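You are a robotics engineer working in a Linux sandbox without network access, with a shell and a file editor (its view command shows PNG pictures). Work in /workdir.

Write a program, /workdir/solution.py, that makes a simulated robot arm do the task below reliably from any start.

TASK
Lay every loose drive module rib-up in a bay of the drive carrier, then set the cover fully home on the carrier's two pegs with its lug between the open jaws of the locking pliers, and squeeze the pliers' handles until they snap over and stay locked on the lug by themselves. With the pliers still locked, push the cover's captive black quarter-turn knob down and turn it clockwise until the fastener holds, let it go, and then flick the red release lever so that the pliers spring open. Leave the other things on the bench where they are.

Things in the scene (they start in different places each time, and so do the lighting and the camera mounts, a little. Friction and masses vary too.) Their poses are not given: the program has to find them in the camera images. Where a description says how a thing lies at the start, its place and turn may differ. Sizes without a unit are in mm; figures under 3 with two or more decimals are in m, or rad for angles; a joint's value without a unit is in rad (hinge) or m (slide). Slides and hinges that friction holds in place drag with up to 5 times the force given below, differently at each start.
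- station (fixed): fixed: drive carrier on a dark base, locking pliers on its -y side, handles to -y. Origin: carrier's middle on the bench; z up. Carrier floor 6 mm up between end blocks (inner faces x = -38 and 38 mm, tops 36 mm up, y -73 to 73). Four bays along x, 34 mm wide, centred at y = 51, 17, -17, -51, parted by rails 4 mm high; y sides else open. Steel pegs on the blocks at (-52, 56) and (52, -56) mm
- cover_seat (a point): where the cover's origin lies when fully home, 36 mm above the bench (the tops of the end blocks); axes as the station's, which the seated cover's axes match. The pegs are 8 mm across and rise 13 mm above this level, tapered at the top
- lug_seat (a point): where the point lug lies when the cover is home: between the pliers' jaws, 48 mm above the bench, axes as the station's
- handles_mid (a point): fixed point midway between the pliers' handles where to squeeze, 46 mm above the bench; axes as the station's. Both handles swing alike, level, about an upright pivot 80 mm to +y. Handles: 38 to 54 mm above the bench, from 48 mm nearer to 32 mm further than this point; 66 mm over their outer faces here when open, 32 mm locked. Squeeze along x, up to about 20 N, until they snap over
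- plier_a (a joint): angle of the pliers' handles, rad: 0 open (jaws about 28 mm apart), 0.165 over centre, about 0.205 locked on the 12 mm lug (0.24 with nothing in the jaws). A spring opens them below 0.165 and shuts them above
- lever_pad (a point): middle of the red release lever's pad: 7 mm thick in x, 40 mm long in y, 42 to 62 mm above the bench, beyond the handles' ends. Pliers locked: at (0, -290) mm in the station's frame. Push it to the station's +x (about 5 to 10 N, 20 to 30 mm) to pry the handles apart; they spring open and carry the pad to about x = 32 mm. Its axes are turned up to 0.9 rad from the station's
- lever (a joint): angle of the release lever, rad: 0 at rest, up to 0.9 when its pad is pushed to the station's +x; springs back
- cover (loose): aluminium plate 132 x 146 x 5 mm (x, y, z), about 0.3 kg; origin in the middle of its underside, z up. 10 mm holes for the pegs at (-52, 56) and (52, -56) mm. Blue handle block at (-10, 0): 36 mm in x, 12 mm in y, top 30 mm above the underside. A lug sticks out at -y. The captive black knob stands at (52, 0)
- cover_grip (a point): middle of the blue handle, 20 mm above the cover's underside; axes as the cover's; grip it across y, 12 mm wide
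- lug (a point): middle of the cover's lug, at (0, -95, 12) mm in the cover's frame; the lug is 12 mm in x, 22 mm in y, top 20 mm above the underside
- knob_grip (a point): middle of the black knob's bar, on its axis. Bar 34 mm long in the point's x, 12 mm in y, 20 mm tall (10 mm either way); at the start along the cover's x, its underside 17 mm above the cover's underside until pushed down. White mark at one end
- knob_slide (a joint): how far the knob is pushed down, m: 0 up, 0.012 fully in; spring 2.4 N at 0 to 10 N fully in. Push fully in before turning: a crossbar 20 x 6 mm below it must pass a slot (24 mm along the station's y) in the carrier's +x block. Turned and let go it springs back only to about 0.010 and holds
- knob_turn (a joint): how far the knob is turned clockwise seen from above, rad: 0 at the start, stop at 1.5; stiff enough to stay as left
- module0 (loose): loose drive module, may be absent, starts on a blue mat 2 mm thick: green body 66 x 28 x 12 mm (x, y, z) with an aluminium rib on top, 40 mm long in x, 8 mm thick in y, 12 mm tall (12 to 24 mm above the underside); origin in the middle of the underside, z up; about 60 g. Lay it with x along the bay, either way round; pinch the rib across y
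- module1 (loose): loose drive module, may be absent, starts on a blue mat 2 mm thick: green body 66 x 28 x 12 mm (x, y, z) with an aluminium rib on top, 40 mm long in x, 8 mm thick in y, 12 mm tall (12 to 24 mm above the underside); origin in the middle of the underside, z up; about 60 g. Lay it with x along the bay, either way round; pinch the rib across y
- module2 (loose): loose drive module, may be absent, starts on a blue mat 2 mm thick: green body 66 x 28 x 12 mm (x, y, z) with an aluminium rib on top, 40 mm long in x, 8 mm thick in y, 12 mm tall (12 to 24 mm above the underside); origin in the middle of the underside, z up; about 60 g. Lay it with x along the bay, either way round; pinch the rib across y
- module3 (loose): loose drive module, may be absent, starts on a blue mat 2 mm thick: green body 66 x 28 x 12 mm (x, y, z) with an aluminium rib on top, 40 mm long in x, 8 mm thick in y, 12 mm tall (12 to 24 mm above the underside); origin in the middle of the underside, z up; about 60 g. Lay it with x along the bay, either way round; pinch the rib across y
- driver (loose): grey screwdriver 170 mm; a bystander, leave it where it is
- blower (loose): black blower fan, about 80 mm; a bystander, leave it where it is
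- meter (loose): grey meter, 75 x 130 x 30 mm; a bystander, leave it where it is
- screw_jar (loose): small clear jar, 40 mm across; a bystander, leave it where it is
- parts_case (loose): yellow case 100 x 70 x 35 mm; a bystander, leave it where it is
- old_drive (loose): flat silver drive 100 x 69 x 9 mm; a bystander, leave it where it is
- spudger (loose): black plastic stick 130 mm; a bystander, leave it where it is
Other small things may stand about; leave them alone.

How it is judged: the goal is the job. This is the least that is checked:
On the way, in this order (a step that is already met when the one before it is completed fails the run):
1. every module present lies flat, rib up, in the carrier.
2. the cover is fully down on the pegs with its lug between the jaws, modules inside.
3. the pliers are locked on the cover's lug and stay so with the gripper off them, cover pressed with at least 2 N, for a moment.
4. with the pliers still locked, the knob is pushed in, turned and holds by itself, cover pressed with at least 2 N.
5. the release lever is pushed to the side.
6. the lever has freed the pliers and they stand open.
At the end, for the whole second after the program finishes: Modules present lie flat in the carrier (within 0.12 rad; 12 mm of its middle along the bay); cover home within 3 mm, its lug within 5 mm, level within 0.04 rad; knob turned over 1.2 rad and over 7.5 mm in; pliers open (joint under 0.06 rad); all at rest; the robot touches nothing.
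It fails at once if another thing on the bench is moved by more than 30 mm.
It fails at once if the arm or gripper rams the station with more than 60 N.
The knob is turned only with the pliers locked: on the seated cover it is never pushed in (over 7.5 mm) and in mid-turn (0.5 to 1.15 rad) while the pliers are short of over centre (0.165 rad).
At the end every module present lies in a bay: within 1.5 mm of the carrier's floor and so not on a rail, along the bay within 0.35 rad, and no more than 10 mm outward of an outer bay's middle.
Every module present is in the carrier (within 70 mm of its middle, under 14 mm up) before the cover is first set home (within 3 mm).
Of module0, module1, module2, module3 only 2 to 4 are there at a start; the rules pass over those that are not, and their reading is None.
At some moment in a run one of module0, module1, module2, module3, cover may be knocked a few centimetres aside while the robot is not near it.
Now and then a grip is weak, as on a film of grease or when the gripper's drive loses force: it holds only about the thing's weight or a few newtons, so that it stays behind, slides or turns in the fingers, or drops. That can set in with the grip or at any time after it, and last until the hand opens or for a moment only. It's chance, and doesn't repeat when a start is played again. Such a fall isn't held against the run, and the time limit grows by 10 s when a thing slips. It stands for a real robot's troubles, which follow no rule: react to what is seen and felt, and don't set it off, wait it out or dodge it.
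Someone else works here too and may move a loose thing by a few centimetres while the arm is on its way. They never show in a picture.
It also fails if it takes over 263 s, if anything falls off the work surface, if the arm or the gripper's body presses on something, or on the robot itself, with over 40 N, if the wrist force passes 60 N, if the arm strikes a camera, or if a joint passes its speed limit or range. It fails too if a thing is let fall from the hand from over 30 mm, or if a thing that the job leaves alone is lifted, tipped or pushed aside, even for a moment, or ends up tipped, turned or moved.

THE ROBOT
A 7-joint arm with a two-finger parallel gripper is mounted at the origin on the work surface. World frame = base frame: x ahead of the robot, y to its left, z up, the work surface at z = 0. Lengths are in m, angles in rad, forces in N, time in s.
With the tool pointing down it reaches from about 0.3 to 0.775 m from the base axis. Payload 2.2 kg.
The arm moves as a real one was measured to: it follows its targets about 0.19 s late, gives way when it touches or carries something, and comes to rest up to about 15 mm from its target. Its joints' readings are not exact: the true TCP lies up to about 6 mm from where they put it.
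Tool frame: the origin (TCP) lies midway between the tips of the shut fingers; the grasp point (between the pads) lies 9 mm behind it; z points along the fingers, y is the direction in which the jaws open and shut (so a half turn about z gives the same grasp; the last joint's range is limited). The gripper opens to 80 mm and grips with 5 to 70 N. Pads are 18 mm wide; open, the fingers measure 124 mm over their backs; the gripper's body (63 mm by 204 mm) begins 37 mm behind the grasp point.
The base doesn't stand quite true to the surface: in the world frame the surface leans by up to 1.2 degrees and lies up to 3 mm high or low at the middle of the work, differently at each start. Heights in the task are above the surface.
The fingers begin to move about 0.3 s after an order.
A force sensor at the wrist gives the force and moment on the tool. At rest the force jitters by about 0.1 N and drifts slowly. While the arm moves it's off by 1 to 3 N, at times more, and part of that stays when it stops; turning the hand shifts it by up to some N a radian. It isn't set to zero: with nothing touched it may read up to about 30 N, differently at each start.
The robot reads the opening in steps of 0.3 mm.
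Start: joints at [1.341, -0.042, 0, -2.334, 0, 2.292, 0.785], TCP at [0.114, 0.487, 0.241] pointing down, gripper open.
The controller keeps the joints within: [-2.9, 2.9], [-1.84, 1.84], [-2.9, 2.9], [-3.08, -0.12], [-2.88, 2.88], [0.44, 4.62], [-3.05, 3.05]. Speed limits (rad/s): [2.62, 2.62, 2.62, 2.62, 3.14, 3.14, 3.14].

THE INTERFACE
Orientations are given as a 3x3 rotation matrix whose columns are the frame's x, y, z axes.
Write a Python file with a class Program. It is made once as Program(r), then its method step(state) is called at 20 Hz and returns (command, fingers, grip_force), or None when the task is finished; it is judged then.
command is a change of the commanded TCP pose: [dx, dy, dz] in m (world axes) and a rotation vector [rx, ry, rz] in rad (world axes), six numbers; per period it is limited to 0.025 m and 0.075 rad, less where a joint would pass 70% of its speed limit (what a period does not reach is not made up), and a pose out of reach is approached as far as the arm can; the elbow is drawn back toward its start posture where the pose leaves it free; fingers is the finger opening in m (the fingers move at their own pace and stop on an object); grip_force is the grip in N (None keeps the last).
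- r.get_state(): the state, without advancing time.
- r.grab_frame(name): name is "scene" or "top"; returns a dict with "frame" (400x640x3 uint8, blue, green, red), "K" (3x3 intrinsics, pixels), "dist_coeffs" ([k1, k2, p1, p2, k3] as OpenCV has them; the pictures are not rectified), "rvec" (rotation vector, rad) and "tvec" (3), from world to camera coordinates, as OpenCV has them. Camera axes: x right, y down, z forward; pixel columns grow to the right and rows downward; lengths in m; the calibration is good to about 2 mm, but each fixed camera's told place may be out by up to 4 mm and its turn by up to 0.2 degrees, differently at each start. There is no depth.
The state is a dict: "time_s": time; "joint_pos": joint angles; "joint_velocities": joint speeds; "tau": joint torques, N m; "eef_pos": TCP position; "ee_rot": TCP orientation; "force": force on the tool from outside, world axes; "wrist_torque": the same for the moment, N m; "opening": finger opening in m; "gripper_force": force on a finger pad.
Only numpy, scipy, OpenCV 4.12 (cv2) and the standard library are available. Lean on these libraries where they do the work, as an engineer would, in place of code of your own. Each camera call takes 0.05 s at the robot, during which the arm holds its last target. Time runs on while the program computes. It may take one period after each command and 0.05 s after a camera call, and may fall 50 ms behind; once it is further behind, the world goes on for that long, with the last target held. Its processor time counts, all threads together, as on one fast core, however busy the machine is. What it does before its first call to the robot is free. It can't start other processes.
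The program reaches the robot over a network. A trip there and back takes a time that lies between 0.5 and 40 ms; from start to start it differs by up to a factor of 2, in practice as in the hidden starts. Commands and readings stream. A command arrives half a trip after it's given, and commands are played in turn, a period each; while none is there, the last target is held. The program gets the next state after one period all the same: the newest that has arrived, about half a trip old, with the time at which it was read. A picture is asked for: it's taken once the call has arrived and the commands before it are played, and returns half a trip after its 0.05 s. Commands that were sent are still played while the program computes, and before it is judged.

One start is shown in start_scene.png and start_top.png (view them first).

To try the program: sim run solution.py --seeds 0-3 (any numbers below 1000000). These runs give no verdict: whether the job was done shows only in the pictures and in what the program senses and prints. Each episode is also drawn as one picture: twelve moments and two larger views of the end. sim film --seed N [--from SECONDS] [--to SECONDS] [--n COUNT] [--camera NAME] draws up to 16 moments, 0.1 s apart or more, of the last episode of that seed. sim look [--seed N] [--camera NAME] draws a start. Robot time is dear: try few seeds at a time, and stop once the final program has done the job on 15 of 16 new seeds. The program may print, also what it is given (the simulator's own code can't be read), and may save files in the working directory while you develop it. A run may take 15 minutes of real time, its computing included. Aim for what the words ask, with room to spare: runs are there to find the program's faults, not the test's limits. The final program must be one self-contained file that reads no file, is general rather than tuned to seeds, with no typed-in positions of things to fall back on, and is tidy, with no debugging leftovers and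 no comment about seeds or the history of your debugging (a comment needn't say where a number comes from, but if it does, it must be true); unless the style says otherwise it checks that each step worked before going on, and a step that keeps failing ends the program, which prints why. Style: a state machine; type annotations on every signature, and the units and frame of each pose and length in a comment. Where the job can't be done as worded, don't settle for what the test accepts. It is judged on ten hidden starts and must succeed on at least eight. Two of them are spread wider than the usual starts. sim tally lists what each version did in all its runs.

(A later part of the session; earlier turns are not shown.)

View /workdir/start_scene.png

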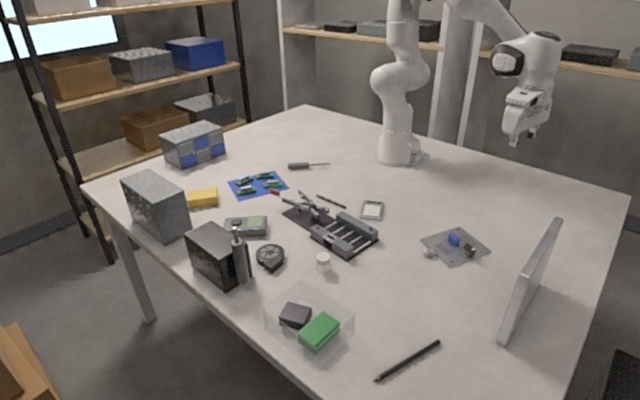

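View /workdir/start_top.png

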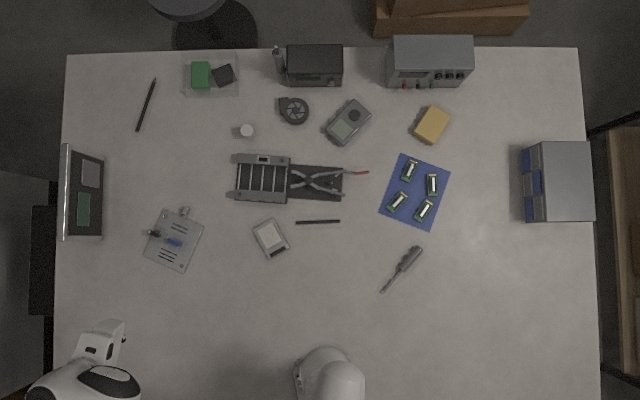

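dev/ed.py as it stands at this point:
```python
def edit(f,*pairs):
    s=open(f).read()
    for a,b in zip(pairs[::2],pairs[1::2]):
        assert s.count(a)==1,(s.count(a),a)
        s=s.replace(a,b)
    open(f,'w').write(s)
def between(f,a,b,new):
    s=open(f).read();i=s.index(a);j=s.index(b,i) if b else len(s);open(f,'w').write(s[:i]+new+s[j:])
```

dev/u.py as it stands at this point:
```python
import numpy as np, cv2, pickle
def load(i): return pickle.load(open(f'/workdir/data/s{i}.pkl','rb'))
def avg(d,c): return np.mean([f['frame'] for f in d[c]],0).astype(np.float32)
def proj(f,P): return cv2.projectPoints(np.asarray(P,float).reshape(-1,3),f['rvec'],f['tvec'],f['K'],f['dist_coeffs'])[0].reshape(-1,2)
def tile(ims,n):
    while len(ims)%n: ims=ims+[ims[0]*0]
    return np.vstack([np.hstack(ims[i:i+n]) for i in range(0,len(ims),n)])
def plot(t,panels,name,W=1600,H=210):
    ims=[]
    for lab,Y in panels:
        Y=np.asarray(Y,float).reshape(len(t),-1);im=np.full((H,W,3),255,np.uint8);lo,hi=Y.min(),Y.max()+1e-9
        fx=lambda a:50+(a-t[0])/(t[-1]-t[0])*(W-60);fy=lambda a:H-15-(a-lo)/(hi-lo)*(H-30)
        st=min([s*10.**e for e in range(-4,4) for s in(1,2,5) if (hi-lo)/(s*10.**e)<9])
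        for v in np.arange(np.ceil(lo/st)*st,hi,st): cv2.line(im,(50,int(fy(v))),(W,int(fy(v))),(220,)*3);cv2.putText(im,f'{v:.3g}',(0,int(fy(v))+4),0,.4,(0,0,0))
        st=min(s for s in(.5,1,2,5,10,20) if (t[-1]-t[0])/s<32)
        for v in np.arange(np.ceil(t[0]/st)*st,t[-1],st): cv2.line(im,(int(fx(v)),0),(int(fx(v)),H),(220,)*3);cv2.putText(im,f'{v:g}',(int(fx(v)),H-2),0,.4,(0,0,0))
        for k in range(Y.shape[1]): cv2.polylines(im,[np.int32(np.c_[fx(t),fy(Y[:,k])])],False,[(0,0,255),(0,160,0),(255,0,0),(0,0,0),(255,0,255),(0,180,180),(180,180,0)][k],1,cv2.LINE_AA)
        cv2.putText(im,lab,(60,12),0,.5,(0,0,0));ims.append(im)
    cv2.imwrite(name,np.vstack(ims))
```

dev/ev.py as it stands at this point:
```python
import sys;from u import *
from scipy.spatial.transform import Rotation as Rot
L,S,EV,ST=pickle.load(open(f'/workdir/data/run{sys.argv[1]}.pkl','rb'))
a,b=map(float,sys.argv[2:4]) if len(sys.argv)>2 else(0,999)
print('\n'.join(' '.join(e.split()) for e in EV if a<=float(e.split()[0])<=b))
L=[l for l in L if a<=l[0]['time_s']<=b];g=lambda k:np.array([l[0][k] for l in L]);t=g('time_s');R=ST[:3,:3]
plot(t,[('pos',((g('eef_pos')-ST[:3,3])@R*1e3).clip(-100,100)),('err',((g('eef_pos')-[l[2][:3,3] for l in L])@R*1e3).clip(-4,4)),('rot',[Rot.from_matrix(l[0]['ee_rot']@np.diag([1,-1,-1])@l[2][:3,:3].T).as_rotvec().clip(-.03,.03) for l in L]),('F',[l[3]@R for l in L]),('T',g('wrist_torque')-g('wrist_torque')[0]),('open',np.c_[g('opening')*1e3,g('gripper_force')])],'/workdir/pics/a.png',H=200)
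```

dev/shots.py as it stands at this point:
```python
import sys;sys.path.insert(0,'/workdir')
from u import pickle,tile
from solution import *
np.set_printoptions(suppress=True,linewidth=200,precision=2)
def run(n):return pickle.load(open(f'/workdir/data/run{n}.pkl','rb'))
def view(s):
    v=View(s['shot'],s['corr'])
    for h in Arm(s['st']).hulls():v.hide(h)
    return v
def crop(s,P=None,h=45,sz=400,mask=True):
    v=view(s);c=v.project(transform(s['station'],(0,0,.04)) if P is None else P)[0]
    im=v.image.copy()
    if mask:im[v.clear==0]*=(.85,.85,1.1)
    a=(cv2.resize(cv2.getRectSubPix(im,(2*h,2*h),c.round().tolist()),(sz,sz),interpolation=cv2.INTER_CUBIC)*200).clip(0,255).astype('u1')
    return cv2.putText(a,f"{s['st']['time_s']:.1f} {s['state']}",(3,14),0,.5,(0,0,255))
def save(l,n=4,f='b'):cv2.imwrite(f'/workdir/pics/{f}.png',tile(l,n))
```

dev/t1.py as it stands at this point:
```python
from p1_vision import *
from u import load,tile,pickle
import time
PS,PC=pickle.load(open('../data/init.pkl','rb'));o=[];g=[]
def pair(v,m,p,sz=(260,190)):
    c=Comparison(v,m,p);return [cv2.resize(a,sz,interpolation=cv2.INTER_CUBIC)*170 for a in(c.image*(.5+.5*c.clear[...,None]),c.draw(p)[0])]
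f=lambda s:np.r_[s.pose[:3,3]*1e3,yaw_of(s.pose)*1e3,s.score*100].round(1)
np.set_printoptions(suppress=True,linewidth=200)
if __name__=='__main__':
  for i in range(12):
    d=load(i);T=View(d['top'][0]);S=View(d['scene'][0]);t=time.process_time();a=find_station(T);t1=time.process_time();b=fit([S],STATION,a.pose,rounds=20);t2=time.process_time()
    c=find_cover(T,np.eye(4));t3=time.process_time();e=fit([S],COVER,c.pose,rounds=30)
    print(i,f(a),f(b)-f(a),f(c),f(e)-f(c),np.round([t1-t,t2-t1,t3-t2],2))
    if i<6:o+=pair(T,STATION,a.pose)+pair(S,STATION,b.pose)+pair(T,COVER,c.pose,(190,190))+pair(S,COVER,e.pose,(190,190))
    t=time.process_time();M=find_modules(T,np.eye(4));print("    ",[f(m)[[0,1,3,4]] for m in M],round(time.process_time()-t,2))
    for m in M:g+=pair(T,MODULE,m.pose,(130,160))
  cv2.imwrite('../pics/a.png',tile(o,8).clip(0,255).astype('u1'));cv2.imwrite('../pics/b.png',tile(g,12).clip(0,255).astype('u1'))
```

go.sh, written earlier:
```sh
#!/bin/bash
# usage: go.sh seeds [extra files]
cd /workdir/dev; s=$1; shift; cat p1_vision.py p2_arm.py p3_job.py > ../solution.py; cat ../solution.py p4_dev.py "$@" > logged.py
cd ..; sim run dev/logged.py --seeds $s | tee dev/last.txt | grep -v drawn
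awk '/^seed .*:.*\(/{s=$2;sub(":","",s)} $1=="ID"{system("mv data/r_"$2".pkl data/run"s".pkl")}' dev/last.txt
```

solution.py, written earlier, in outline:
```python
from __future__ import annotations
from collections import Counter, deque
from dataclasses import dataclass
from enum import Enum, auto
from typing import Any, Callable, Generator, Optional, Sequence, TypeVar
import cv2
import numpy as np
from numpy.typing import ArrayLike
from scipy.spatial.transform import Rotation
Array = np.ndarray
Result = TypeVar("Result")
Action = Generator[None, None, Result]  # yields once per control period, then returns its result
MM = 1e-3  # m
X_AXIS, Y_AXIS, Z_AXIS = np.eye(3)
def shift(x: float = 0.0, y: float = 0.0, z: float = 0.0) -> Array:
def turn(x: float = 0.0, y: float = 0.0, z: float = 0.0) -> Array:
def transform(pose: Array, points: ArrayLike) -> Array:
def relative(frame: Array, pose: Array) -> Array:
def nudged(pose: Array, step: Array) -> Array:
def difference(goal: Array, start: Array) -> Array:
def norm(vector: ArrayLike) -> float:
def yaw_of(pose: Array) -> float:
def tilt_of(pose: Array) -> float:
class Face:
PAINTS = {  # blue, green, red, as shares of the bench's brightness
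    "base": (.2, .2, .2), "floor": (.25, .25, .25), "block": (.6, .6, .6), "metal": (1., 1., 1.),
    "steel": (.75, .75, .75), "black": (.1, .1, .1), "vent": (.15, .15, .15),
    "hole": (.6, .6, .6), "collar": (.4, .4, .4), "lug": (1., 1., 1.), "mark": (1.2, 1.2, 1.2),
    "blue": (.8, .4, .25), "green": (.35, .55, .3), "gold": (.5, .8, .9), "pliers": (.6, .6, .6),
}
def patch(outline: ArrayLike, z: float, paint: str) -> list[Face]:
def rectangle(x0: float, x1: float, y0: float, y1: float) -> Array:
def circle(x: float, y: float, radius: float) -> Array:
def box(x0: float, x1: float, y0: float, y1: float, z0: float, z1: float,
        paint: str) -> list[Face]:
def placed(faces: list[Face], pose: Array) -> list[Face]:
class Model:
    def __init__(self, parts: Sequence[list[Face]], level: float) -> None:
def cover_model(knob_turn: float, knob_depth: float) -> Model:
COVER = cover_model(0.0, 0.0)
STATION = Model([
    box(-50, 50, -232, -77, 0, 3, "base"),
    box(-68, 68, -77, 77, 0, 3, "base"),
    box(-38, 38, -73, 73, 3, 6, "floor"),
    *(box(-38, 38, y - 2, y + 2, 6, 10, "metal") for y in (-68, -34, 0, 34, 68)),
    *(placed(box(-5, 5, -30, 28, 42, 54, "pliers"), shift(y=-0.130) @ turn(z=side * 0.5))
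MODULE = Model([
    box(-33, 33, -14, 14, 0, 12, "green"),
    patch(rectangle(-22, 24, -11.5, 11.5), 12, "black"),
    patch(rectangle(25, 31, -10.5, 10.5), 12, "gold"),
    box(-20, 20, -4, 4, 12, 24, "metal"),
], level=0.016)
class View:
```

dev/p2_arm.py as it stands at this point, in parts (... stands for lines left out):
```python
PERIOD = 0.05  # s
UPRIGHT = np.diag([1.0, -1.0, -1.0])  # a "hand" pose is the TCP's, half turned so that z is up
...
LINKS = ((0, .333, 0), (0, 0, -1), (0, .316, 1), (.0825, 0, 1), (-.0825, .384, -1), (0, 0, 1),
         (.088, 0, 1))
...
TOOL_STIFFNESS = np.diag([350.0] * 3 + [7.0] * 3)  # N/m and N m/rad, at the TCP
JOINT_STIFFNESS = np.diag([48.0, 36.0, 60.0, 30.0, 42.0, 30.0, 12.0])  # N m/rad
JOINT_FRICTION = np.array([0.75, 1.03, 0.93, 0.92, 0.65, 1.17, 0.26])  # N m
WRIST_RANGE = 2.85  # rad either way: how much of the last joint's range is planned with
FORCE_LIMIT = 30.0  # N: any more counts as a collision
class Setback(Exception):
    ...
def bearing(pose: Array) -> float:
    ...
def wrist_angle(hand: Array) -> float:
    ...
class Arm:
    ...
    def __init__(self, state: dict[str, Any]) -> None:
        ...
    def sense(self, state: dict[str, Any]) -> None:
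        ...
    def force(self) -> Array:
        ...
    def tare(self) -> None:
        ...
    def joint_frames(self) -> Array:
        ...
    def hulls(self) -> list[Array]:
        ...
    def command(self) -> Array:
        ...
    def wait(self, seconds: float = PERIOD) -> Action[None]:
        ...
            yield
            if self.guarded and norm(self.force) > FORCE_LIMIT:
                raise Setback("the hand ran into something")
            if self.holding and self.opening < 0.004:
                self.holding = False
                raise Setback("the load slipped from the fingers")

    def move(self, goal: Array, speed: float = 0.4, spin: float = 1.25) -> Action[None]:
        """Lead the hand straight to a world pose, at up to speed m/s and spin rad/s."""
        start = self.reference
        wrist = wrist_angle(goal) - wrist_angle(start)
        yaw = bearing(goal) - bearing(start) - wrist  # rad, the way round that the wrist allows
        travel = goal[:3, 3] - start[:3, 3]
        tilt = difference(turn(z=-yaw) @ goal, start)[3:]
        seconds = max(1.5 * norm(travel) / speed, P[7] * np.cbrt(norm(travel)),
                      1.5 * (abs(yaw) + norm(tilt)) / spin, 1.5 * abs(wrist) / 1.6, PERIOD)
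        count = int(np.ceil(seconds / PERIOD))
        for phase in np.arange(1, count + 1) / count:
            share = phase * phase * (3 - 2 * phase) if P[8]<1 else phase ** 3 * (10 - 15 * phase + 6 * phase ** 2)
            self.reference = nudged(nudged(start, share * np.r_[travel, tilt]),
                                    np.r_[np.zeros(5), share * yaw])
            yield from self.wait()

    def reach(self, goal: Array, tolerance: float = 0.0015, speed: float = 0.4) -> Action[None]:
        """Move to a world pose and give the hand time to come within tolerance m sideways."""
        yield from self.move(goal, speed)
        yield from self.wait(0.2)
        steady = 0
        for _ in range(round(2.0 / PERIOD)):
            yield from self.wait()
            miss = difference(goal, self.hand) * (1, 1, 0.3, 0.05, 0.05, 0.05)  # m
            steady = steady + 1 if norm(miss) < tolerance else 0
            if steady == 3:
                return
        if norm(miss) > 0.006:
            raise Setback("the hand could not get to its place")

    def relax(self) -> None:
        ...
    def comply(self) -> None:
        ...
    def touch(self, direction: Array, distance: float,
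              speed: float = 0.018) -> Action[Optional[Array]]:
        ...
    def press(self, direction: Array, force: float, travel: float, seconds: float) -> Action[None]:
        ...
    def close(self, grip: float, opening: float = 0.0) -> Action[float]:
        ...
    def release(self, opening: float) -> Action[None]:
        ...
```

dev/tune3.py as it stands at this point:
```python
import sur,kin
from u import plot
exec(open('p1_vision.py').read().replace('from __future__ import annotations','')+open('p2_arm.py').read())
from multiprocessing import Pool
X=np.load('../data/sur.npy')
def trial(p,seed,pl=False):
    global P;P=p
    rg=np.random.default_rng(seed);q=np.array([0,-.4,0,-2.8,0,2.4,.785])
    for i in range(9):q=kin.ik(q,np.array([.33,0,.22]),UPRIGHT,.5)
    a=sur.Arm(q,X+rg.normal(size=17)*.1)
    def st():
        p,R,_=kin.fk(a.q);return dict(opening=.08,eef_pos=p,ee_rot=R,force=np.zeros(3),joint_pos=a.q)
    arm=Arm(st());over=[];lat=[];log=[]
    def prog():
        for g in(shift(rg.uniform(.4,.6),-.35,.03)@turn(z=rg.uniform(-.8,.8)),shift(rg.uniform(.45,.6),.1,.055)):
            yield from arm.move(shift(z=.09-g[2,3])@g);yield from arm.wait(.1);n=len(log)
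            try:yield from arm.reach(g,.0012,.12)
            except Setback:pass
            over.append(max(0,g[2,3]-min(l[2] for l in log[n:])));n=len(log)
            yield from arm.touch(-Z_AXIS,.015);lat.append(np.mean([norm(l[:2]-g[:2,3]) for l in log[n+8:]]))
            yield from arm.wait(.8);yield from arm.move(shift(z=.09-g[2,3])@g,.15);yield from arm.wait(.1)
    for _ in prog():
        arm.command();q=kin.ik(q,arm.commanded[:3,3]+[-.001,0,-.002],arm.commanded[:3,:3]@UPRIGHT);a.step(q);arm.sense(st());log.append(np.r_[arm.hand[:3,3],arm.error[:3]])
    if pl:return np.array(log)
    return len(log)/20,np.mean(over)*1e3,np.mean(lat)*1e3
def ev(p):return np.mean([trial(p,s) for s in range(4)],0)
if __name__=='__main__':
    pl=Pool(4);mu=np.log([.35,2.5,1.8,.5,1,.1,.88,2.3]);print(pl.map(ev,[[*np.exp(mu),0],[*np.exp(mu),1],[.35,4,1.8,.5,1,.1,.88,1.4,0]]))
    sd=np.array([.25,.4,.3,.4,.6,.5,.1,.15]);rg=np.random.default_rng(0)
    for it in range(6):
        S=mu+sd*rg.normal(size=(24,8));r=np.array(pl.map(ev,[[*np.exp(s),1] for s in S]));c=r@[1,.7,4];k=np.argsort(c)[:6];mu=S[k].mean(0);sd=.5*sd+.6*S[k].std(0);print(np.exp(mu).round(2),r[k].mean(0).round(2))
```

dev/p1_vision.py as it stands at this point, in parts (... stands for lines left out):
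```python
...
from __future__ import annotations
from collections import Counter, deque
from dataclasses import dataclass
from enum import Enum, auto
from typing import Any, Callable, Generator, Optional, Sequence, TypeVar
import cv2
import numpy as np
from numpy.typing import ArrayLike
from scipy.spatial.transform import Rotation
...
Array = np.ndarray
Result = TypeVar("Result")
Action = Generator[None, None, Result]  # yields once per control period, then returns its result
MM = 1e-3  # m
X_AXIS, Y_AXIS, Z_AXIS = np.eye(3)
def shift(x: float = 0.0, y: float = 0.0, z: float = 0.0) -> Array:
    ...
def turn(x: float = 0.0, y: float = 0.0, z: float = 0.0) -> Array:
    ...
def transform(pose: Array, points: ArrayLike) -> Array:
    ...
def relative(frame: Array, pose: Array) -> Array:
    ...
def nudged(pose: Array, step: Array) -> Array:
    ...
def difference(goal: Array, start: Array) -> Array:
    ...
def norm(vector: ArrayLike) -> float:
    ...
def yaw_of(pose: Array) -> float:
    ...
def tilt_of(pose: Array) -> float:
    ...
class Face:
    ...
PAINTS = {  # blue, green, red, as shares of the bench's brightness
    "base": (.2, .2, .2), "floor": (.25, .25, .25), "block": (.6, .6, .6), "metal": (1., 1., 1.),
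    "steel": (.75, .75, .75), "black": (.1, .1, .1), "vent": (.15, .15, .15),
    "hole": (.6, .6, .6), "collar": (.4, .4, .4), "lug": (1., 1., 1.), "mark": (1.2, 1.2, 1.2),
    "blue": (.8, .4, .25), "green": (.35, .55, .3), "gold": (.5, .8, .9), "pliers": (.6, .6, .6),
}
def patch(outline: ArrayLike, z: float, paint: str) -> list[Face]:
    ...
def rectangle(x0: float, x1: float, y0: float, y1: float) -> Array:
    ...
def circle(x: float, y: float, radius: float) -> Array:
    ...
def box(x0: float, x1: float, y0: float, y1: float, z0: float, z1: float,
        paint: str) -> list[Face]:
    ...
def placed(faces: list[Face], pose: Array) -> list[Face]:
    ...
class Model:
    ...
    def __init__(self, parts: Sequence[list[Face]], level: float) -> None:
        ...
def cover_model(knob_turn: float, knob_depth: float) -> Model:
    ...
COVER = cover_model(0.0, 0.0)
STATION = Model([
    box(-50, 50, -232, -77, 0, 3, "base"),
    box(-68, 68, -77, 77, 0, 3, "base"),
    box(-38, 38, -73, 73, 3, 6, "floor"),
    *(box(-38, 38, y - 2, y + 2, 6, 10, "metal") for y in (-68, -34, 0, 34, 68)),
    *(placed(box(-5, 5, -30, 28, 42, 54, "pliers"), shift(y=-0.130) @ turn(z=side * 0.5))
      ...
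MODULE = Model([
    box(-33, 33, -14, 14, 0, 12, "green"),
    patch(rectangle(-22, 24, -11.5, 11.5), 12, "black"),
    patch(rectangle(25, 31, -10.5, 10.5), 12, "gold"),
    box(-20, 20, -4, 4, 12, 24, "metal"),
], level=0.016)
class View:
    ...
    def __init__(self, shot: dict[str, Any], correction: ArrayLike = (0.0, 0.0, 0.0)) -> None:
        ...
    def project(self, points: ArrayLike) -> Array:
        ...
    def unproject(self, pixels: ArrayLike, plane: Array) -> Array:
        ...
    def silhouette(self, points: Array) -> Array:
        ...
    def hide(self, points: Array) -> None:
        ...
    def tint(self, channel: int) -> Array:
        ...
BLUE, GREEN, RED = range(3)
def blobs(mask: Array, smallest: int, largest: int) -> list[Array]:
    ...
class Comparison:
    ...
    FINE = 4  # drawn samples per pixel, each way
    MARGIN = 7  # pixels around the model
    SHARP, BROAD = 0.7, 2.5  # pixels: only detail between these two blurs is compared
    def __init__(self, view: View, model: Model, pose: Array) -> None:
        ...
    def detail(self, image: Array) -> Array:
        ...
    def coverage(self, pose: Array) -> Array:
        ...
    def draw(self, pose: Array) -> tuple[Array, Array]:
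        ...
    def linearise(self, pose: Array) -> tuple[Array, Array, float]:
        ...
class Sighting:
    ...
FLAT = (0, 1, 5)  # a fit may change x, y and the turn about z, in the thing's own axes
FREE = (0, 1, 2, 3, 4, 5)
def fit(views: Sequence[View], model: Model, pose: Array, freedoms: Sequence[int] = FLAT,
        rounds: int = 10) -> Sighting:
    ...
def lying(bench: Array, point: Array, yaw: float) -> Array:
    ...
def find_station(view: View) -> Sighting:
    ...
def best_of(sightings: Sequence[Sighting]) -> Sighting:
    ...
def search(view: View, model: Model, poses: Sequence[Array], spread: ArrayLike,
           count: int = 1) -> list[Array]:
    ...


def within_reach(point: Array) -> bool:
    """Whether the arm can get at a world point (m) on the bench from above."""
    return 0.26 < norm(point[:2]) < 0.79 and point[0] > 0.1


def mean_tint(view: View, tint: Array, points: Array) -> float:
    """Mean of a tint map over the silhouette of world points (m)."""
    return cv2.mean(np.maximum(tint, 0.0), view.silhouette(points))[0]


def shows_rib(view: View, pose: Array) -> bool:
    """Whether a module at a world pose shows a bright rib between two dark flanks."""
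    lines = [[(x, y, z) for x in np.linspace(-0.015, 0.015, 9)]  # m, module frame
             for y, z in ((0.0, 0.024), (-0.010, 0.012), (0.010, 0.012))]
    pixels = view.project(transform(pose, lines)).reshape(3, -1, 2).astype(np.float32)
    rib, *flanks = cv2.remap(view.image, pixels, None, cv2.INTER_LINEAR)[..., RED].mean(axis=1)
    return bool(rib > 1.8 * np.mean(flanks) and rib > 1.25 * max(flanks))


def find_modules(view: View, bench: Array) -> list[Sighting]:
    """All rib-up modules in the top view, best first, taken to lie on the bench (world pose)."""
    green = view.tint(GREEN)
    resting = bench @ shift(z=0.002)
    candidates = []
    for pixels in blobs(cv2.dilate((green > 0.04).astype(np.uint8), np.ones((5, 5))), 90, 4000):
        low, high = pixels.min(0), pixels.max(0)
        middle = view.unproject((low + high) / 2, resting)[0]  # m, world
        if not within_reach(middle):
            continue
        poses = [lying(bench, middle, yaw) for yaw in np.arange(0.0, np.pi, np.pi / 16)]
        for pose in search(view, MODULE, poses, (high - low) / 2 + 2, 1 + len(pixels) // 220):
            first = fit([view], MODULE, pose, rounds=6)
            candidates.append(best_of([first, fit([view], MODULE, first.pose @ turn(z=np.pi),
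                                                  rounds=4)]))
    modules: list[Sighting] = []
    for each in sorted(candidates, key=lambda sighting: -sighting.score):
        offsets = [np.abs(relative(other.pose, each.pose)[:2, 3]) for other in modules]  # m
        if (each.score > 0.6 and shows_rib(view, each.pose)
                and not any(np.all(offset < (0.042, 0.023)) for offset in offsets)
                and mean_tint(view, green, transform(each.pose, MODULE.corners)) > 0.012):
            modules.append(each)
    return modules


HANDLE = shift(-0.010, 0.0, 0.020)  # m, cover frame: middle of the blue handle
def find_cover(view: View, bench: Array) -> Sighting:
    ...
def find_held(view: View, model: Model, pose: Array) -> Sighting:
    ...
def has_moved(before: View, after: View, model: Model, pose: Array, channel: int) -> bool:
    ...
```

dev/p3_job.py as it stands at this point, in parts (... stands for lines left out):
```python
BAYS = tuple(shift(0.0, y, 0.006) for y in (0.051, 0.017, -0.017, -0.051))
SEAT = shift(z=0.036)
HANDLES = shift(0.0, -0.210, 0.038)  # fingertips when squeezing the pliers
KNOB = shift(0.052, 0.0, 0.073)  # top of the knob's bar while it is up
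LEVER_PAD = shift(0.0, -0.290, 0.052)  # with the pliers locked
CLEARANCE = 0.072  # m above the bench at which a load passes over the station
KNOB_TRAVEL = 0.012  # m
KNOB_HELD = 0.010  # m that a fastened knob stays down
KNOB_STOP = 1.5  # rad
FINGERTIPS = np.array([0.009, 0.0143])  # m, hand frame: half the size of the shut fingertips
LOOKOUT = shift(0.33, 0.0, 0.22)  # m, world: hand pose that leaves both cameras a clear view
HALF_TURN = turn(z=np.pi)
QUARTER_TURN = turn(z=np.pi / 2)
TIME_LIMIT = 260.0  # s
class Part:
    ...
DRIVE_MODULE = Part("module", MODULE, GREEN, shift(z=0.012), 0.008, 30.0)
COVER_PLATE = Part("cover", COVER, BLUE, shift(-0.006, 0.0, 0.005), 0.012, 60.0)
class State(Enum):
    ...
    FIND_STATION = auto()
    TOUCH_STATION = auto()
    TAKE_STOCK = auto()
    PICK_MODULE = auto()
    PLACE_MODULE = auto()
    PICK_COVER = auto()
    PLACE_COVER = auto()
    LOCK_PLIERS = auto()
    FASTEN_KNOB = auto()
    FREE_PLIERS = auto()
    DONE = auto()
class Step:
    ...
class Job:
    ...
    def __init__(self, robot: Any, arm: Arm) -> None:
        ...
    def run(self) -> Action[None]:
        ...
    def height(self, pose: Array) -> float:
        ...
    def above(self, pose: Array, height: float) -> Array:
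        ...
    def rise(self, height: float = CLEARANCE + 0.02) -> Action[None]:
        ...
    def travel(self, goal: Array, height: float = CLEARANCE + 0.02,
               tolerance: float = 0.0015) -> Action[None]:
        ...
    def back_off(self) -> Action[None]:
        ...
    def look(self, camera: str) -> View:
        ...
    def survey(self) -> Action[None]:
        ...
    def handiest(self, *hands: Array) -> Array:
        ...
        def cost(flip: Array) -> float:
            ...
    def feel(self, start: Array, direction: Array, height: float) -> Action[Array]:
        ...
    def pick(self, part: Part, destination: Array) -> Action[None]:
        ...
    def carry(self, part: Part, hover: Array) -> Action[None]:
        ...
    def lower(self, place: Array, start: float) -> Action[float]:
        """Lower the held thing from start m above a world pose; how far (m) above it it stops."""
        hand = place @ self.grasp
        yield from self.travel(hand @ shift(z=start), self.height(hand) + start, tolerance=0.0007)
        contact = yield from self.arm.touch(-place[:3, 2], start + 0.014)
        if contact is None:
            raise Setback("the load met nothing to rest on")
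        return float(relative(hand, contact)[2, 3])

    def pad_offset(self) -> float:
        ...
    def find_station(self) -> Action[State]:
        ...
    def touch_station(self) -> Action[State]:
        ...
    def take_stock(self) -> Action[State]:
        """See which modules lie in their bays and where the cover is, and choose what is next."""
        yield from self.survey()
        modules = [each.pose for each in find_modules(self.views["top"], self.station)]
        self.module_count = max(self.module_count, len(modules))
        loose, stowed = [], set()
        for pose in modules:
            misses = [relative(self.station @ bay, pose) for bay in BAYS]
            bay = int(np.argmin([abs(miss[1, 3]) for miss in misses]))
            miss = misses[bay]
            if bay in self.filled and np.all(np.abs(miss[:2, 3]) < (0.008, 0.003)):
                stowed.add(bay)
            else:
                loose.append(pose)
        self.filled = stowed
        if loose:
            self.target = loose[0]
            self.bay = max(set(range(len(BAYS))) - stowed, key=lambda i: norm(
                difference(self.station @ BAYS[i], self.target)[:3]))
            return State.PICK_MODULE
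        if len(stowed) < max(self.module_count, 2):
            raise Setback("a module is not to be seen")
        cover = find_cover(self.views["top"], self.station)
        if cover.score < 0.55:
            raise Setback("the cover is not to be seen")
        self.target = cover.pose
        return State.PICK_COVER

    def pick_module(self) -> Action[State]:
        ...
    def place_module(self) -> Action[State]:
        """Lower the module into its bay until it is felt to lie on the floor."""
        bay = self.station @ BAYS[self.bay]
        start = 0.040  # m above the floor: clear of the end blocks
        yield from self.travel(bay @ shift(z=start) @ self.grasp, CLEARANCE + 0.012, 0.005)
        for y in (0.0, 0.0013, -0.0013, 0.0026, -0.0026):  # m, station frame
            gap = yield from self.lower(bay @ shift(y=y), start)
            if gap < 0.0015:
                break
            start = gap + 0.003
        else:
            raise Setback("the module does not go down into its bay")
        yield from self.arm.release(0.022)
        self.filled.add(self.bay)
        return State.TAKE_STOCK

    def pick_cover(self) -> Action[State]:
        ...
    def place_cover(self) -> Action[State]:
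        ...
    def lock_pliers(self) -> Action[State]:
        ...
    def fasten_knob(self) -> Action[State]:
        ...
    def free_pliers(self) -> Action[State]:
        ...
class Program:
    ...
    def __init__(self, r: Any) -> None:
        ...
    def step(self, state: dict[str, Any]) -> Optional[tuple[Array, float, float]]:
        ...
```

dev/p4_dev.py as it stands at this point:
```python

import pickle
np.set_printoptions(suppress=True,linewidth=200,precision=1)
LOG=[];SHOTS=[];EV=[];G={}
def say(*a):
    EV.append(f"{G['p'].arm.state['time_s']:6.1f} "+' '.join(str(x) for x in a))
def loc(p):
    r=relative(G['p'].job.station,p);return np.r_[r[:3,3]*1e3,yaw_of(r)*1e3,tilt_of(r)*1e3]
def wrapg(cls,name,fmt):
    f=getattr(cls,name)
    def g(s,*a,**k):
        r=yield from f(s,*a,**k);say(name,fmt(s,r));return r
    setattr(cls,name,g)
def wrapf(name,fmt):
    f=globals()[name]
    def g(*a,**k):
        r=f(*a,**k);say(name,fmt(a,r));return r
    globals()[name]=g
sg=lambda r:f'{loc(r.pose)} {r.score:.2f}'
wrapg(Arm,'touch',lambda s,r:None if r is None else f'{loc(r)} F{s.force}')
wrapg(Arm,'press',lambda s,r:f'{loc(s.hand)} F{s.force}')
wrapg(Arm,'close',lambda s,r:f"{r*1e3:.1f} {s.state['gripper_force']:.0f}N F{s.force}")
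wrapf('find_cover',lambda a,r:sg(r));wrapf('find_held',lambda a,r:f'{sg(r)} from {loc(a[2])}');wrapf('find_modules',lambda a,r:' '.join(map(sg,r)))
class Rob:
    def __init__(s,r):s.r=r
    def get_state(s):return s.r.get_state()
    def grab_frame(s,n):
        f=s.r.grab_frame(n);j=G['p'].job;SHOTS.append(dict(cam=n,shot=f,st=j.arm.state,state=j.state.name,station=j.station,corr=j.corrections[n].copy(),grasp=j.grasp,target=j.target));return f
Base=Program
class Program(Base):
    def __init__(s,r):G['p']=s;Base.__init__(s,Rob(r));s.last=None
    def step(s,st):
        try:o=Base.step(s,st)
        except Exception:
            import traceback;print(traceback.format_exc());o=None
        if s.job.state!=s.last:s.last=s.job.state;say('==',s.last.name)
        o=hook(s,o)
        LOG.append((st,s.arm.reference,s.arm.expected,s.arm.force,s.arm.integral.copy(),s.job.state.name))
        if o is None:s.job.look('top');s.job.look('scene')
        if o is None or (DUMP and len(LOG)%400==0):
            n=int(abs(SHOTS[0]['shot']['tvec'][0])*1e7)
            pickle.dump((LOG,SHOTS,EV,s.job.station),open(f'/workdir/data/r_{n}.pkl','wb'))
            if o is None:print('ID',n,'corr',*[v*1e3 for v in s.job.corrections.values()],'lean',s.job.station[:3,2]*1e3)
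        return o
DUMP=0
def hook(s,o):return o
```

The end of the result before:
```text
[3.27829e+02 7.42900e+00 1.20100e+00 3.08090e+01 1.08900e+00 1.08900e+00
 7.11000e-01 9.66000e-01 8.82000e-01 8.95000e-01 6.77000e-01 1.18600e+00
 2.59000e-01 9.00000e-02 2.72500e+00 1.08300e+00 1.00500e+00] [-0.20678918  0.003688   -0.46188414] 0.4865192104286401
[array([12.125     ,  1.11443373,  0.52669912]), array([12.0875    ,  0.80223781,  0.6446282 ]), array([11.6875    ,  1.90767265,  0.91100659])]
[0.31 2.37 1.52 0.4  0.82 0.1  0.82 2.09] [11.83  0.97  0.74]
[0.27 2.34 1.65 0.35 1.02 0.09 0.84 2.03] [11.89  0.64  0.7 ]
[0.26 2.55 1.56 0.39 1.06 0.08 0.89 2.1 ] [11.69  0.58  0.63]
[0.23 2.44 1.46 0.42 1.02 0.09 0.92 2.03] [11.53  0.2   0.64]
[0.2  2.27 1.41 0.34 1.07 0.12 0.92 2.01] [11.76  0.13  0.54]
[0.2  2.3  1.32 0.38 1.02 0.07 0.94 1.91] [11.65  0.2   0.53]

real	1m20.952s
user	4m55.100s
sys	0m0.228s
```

```bash
cd /workdir/dev; python3 - <<'E'
from ed import *
edit('p2_arm.py','P[0]','0.27','P[1]','2.4','P[2]','1.6','P[3]','0.42','P[4] * ','','P[5]','0.09','P[6]','0.9',
'phase * phase * (3 - 2 * phase) if P[8]<1 else ','',
'speed: float = 0.4, spin: float = 1.25','speed: float = 0.25, spin: float = 0.75','at up to speed m/s and spin rad/s','averaging up to speed m/s and spin rad/s',
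'''max(1.5 * norm(travel) / speed, P[7] * np.cbrt(norm(travel)),
                      1.5 * (abs(yaw) + norm(tilt)) / spin, 1.5 * abs(wrist) / 1.6, PERIOD)''',
'''max(norm(travel) / speed, 2.15 * np.cbrt(norm(travel)),
                      (abs(yaw) + norm(tilt)) / spin, abs(wrist) / 0.92, PERIOD)''',
'0.0015, speed: float = 0.4)','0.0015, speed: float = 0.1)')
between('p1_vision.py','def mean_tint','def shows_rib','')
edit('p1_vision.py','''    rib, *flanks = cv2.remap(view.image, pixels, None, cv2.INTER_LINEAR)[..., RED].mean(axis=1)
    return bool(rib > 1.8 * np.mean(flanks) and rib > 1.25 * max(flanks))''',
'''    _, green, red = cv2.remap(view.image, pixels, None, cv2.INTER_LINEAR).mean(axis=1).T
    return bool(red[0] > 1.8 * red[1:].mean() and red[0] > 1.25 * red[1:].max()
                and np.all(green[1:] > 1.1 * red[1:] + 0.01))''','two dark flanks','two dark green flanks',
''' for offset in offsets)
                and mean_tint(view, green, transform(each.pose, MODULE.corners)) > 0.012):''',' for offset in offsets)):')
edit('p3_job.py','self.target = loose[0]','self.target = loose[0] @ self.handiest(loose[0])',
'''        bay = self.station @ BAYS[self.bay]
''','''        bay = self.station @ BAYS[self.bay]
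        self.grasp = DRIVE_MODULE.grasp
''','''        yield from self.travel(bay @ shift(z=start) @ self.grasp, CLEARANCE + 0.012, 0.005)
''','''        yield from self.arm.move(self.above(bay, CLEARANCE) @ self.grasp)
''','tolerance=0.0007','tolerance=0.0012')
edit('p4_dev.py','        except Exception:','        except SystemError:o=None\n        except Exception:')
E
python3 -c "
from p1_vision import *;from u import *
print([len(find_modules(View(load(i)['top'][1]),np.eye(4))) for i in range(12)])"
./go.sh 7 x_cal.py x_stop.py; python3 ev.py 7
```

```text
[4, 3, 4, 3, 3, 4, 3, 2, 3, 1, 2, 4]
seed 7: ran (109.82 s, 0.58 s of it while the program computed)
  peaks (forces smoothed over 0.04 s; joint_speed as a share of its limit): {'wrist_N': 15.77, 'joint_speed': 0.5}; upsets: ['module2 knocked at 29.2 s']
  printed:
    108.2 s, PLACE_COVER: the cover does not go down over the pegs
    ID 63189 corr [ 4.2 -1.3  0.5] [ 3.7 -4.2  0.1] lean [-14.9 -17.3 999.7]
1 run
0.0 == TOUCH_STATION
5.6 touch [-52.9 -50.2 39.4 5.5 3.7] F[-6.3 -0.6 13. ]
9.8 touch [-53.2 -89. 27.3 -0.9 5.8] F[-1.4 -4.5 2. ]
14.2 touch [-25.3 -49.8 28.2 -0.3 10.6] F[ 4. -0.3 -2. ]
17.1 touch [-28.1 49.9 27.7 -1.1 11.6] F[ 3.9 -0.2 -1.8]
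19.9 touch [29.6 50.4 28.4 0.9 9.7] F[-3.6 0.7 1.5]
24.0 touch [53.1 87.3 27.8 -0.1 6.2] F[ 0.8 3.9 -0.9]
27.4 touch [50.6 60.4 39.4 0.7 1.8] F[-3.1 -0.9 6.3]
30.8 touch [-52.3 30.5 37.5 1.2 0.2] F[-2.2 -0.4 4.7]
31.2 == TAKE_STOCK
33.7 find_modules [ 8. -427.8 2. -3084.6 0. ] 0.92 [ 61.7 -513.5 2. 3077.4 0. ] 0.84
33.7 == PICK_MODULE
38.9 touch [ 8.3 -427.6 15.2 58.6 3.2] F[-0.9 0.8 4.4]
39.7 close 7.9 30N F[-0. -0.2 0.3]
40.7 == PLACE_MODULE
45.0 touch [ 0. 49.7 47.4 -1.4 6.7] F[-0.9 -0.7 3.7]
48.7 touch [ 0.7 51.7 17.9 -0.6 3.2] F[-0.9 -0.7 5. ]
49.3 == TAKE_STOCK
52.0 find_modules [-3.2 52.1 2. 6.9 0. ] 0.89 [ 61.1 -513. 2. -67.1 0. ] 0.87
52.0 == PICK_MODULE
57.5 touch [ 61.3 -513. 15.8 -65.2 2.2] F[-0.7 0.7 3.9]
58.3 close 7.9 30N F[-0.2 0.2 1.2]
59.3 == PLACE_MODULE
65.6 touch [ 0.8 17.3 17.8 -1.7 4. ] F[-1.3 -0.3 4.8]
66.1 == TAKE_STOCK
68.8 find_modules [-1.9 15.8 2. -2.8 0. ] 0.92 [-3.3 52.1 2. 2.9 0. ] 0.91
68.8 find_cover [ 26.3 286.9 -0. -1896.6 0. ] 0.81
68.8 == PICK_COVER
75.3 touch [ 28.5 292.8 5.2 1244.4 1.1] F[-1. -1.2 5.1]
76.2 close 11.7 60N F[ 0.3 -1.2 2.6]
77.2 == PLACE_COVER
80.9 find_held [-3.7 0.2 57.9 -7.7 4.9] 0.86 from [ 0.1 0.2 57.9 -7.7 4.9]
83.1 touch [ -2.3 -0.3 47.5 3135.7 2.4] F[-2.9 -0.9 4.7]
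84.0 press [ -2.6 -0.3 46.5 3135. 2.8] F[-4.8 -1.2 12.5]
86.9 touch [ -0.4 -0.2 56.6 3138.6 2.8] F[-2.6 -0.8 3.6]
87.8 press [ -1.9 -0.3 46.5 3139.4 4.8] F[-3.7 -0.9 10.1]
91.0 touch [ -3.1 0.3 46.9 3139.2 4.2] F[-1.6 -2. 5.7]
91.9 press [ -3.5 0.3 46. 3139.6 3. ] F[-2. -2.2 11.9]
95.5 touch [ -2.5 0.8 47.2 3136.2 2.5] F[-2.9 -2. 4.1]
96.4 press [ -3. 0.9 45.1 3136.5 2. ] F[-4.2 -1.9 11.4]
99.3 touch [ -2.6 -2.2 54.4 -3139.5 3.4] F[-0.9 3. 1.9]
100.2 press [ -2.7 -1. 44.8 -3137.7 1.6] F[-6.2 2.6 12.3]
103.4 touch [ 4. 0.6 57.9 3139. 7.1] F[-1.2 1. 4.6]
104.3 press [ 3.8 0.6 57.5 3139.3 6.4] F[-1.9 0.5 15.3]
107.3 touch [ -5.7 -0.4 56.3 3138.8 7.4] F[ 0.7 -0.6 4.1]
108.2 press [ -4.1 -0.4 44.5 3137.9 5.6] F[-0.3 0.3 9.7]
108.2 SETBACK
```

```bash
cd /workdir/dev; python3 ev.py 7 74 94 >/dev/null; python3 -c "
from shots import *
from t1 import pair
L,S,E,ST=run(7)
o=[]
for s in [s for s in S if s['state']=='PLACE_COVER' and s['cam']=='scene']:
    v=view(s);p=Arm(s['st']).hand@np.linalg.inv(S[-1]['grasp'])
    for fr in[(0,),(0,2),(0,2,4),(0,1,5),FREE]:
        r=fit([v],COVER,p,fr,30);print(fr,difference(relative(p,r.pose),np.eye(4))*1e3,r.score)
    o+=[crop(s,sz=500,mask=False)]+[a.clip(0,255).astype('u1') for a in pair(v,COVER,p,(500,500))]
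save(o,3)
"
```

View /workdir/pics/a.png

View /workdir/pics/b.png

```text
(0,) [ 0.03  0.    0.   -0.   -0.   -0.  ] 0.8566747234390912
(0, 2) [-1.22  0.   -1.93 -0.   -0.   -0.  ] 0.8983863975676508
(0, 2, 4) [ -0.89  -0.    -2.14   0.   -10.1    0.  ] 0.896415534885676
(0, 1, 5) [ 0.46  1.75  0.    0.   -0.   21.01] 0.9054896383454436
(0, 1, 2, 3, 4, 5) [  3.81   5.16   2.56   5.83 -18.62  19.83] 0.9115510751424012
(0,) [4.28 0.   0.   0.   0.   0.  ] 0.6131858208763555
(0, 2) [ 0.5   0.   -4.99  0.    0.    0.  ] 0.8799004318470611
(0, 2, 4) [ 0.36  0.   -4.9   0.    4.07 -0.  ] 0.8802397808780829
(0, 1, 5) [ 5.05  4.97  0.   -0.   -0.   10.85] 0.8714598404151737
(0, 1, 2, 3, 4, 5) [ 2.31  1.9  -3.26  0.42 -3.23 10.62] 0.8823967066771881
```

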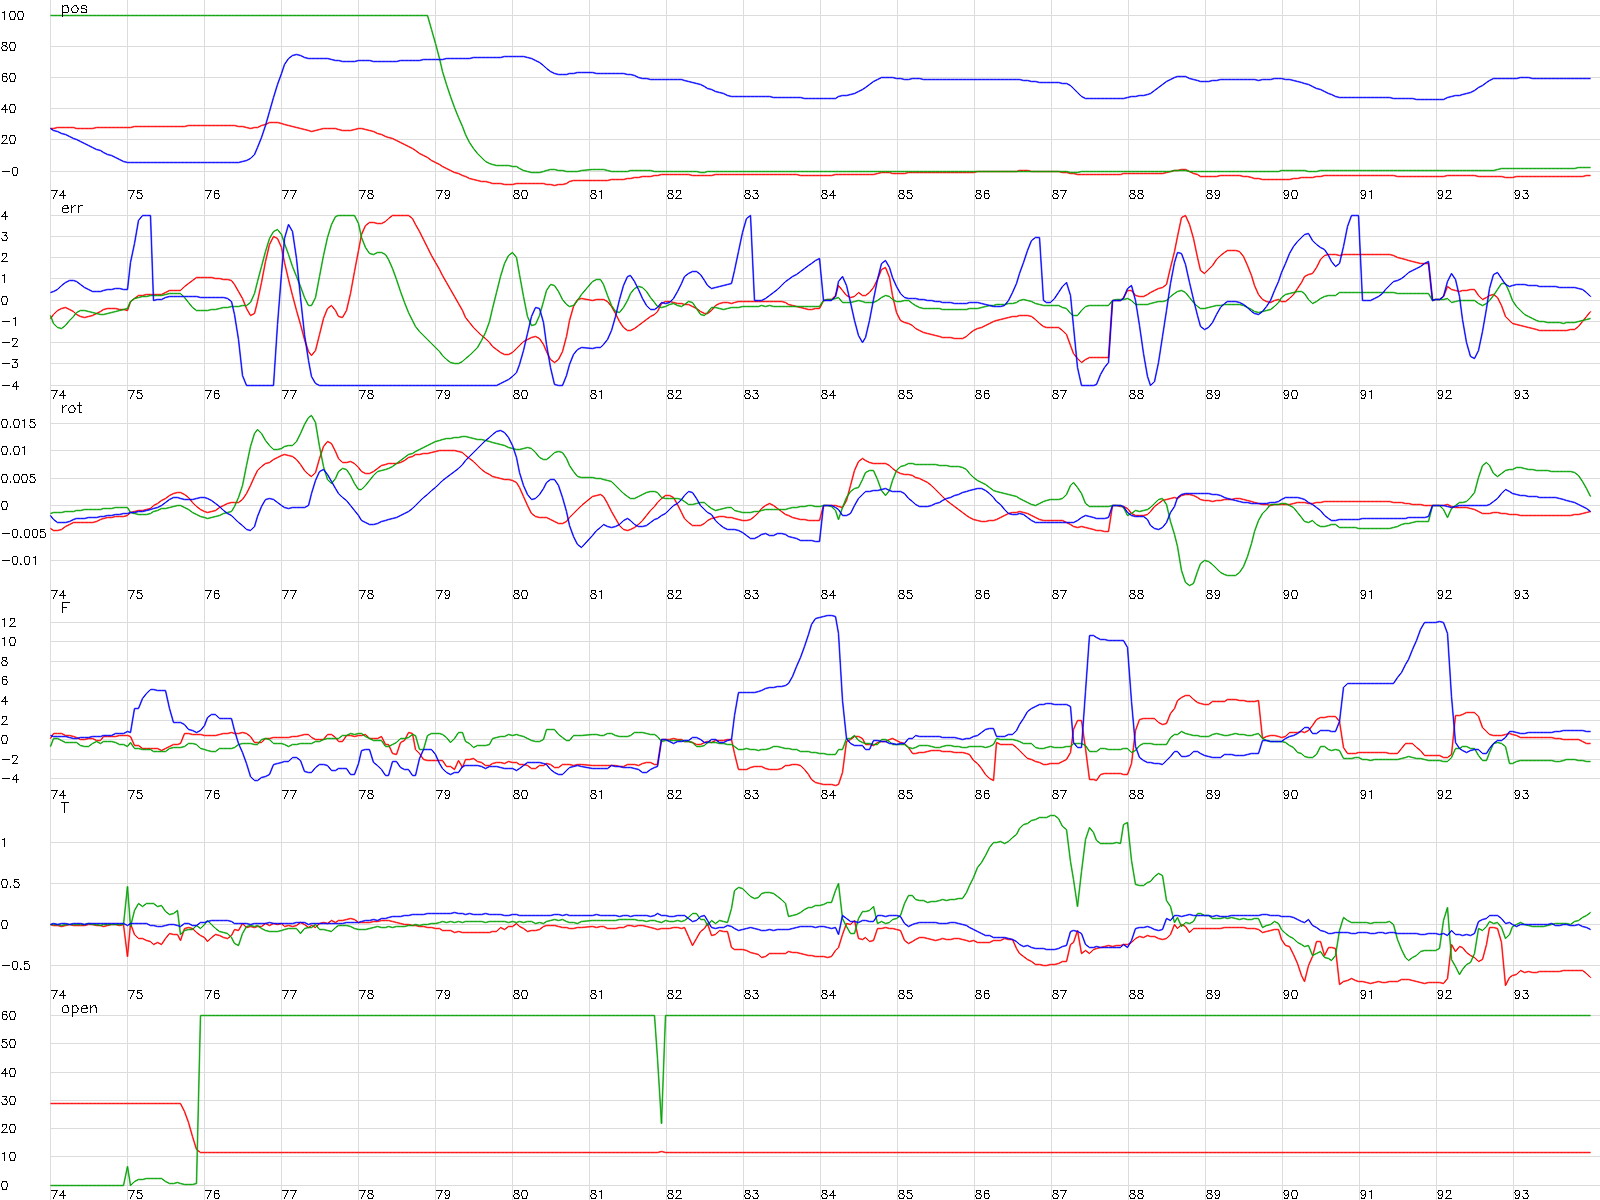

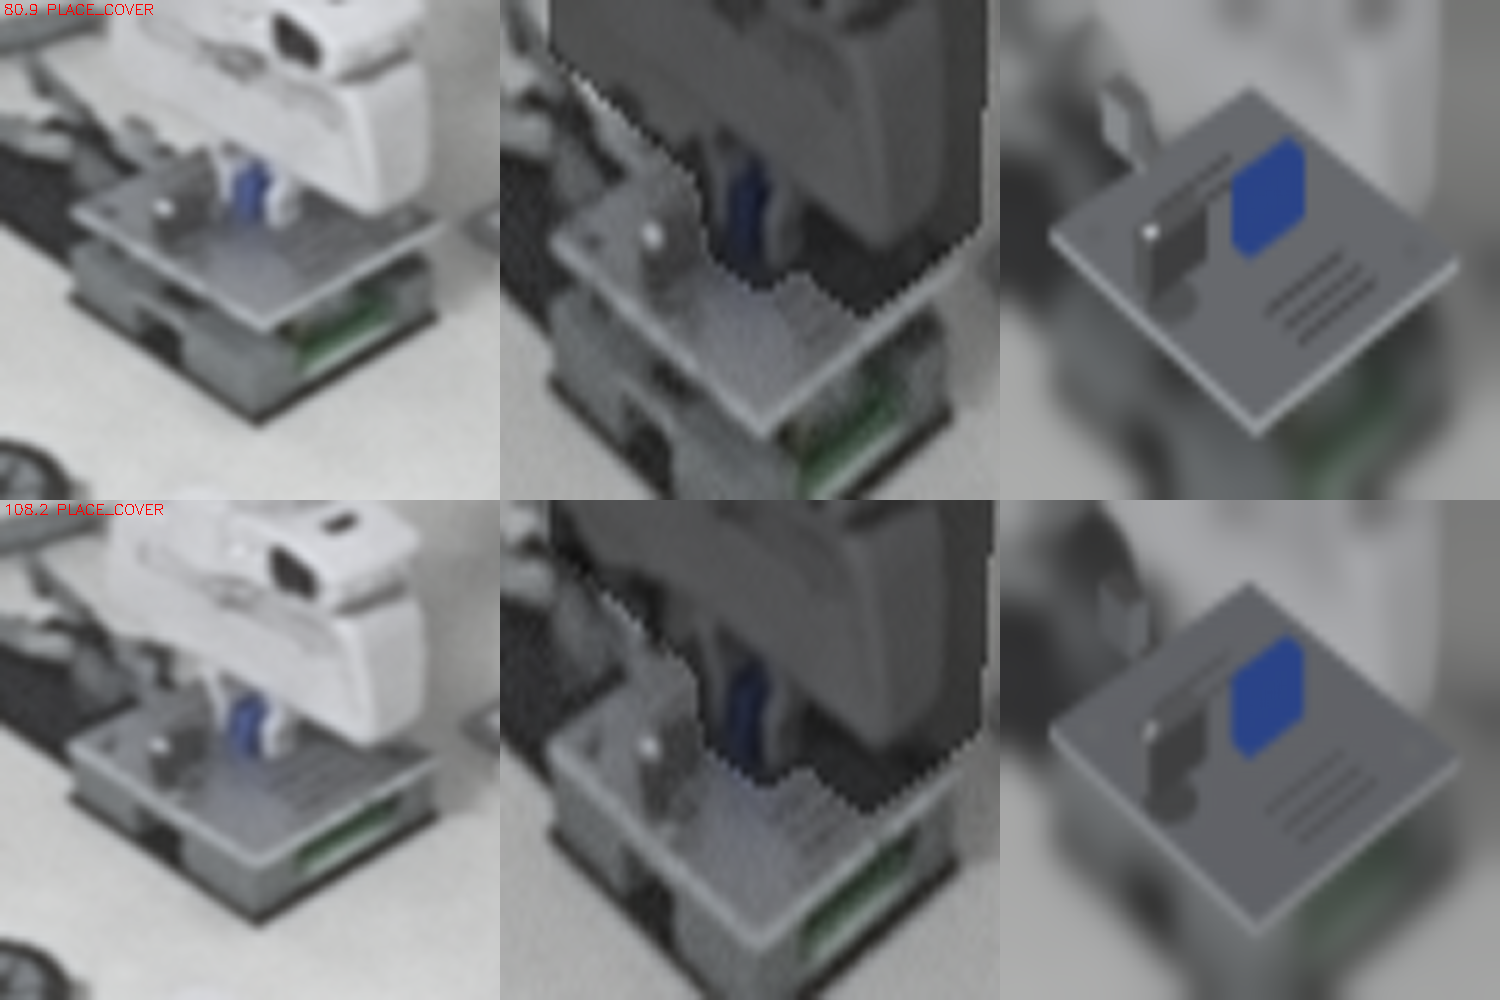

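```bash
cd /workdir/dev; python3 - <<'E'
from shots import *
import solution
from u import load
def sr(view,pose):
    lines=[[(x,y,z) for x in np.linspace(-0.015,0.015,9)] for y,z in((0,.024),(-.011,.012),(.011,.012))]
    px=view.project(transform(pose,lines)).reshape(3,-1,2).astype(np.float32)
    b,g,r=cv2.remap(view.image,px,None,cv2.INTER_LINEAR).mean(axis=1).T
    R.append([r[0]/r[1:].mean(),r[0]/r[1:].max(),(g-r)[1:].min(),((g-r)/(g+.1))[1:].min(),*pose[:2,3]]);return r[0]>1.5*r[1:].mean()
solution.shows_rib=sr
for i in range(12):
    R=[];find_modules(View(load(i)['top'][1]),np.eye(4));print(i,*[np.array(r)[:5] for r in R if r[0]>1.3][::2])
for n in(1,7):
  for s in run(n)[1]:
    if s['state']=='TAKE_STOCK' and s['cam']=='top':R=[];find_modules(view(s),s['station']);print(n,*[np.array(r)[:4] for r in R if r[0]>1.3])
E
```

```text
0 [3.48 3.18 0.07 0.14 0.4 ] [4.09 3.7  0.06 0.15 0.44] [4.26 3.72 0.06 0.16 0.48] [2.41 2.27 0.08 0.15 0.39]
1 [3.91 3.65 0.07 0.16 0.55] [3.25 3.15 0.08 0.18 0.62] [2.35 2.16 0.07 0.17 0.56]
2 [3.77 3.24 0.05 0.16 0.48] [2.89 2.47 0.06 0.19 0.44] [3.5  3.18 0.05 0.15 0.49]
3 [4.09 3.32 0.05 0.17 0.49] [3.5  3.29 0.07 0.17 0.57]
4 [3.61 3.46 0.09 0.17 0.52] [3.73 3.29 0.07 0.17 0.51] [3.29 2.85 0.07 0.16 0.43]
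5 [3.62 3.6  0.08 0.15 0.48] [3.67 3.43 0.09 0.18 0.56] [3.68 3.29 0.09 0.19 0.58]
6 [2.58 2.28 0.05 0.12 0.59] [2.22 2.17 0.05 0.11 0.51] [2.08 2.01 0.05 0.11 0.52]
7 [2.81 2.47 0.08 0.18 0.49] [2.4  2.25 0.09 0.19 0.57]
8 [3.72 3.35 0.06 0.17 0.34] [3.23 2.81 0.06 0.17 0.33] [3.42 3.34 0.07 0.17 0.35]
9 [3.49 3.17 0.06 0.1  0.37] [3.71 3.07 0.07 0.11 0.46]
10 [4.47 3.95 0.06 0.18 0.48]
11 [2.94 2.74 0.08 0.18 0.41] [2.82 2.65 0.08 0.19 0.5 ] [2.48 2.25 0.09 0.19 0.4 ]
1 [4.   3.47 0.05 0.15] [3.67 3.45 0.05 0.15] [3.36 3.24 0.06 0.17] [2.72 2.66 0.06 0.16] [2.34 2.28 0.07 0.17] [2.07 1.82 0.05 0.15]
1 [2.9  2.68 0.03 0.07] [3.97 3.88 0.05 0.16] [2.87 2.65 0.03 0.08] [2.42 2.21 0.07 0.14] [2.32 2.03 0.01 0.03] [2.43 2.41 0.07 0.17]
1 [3.87 3.71 0.05 0.15] [2.55 2.37 0.06 0.14] [2.98 2.72 0.07 0.16] [2.5  2.37 0.01 0.02] [2.23 2.07 0.01 0.02] [2.61 2.36 0.07 0.18]
1 [2.54 2.34 0.07 0.15] [2.56 2.4  0.06 0.14] [2.95 2.59 0.08 0.18] [2.68 2.62 0.01 0.03] [2.43 2.31 0.01 0.02] [2.32 2.03 0.01 0.02]
7 [2.83 2.46 0.08 0.18] [3.12 2.97 0.06 0.15]
7 [3.04 2.95 0.06 0.11] [3.24 2.88 0.07 0.17]
7 [2.9  2.88 0.08 0.14] [3.08 2.92 0.06 0.11] [ 3.13  2.39 -0.   -0.  ] [2.13 1.29 0.   0.  ]
```

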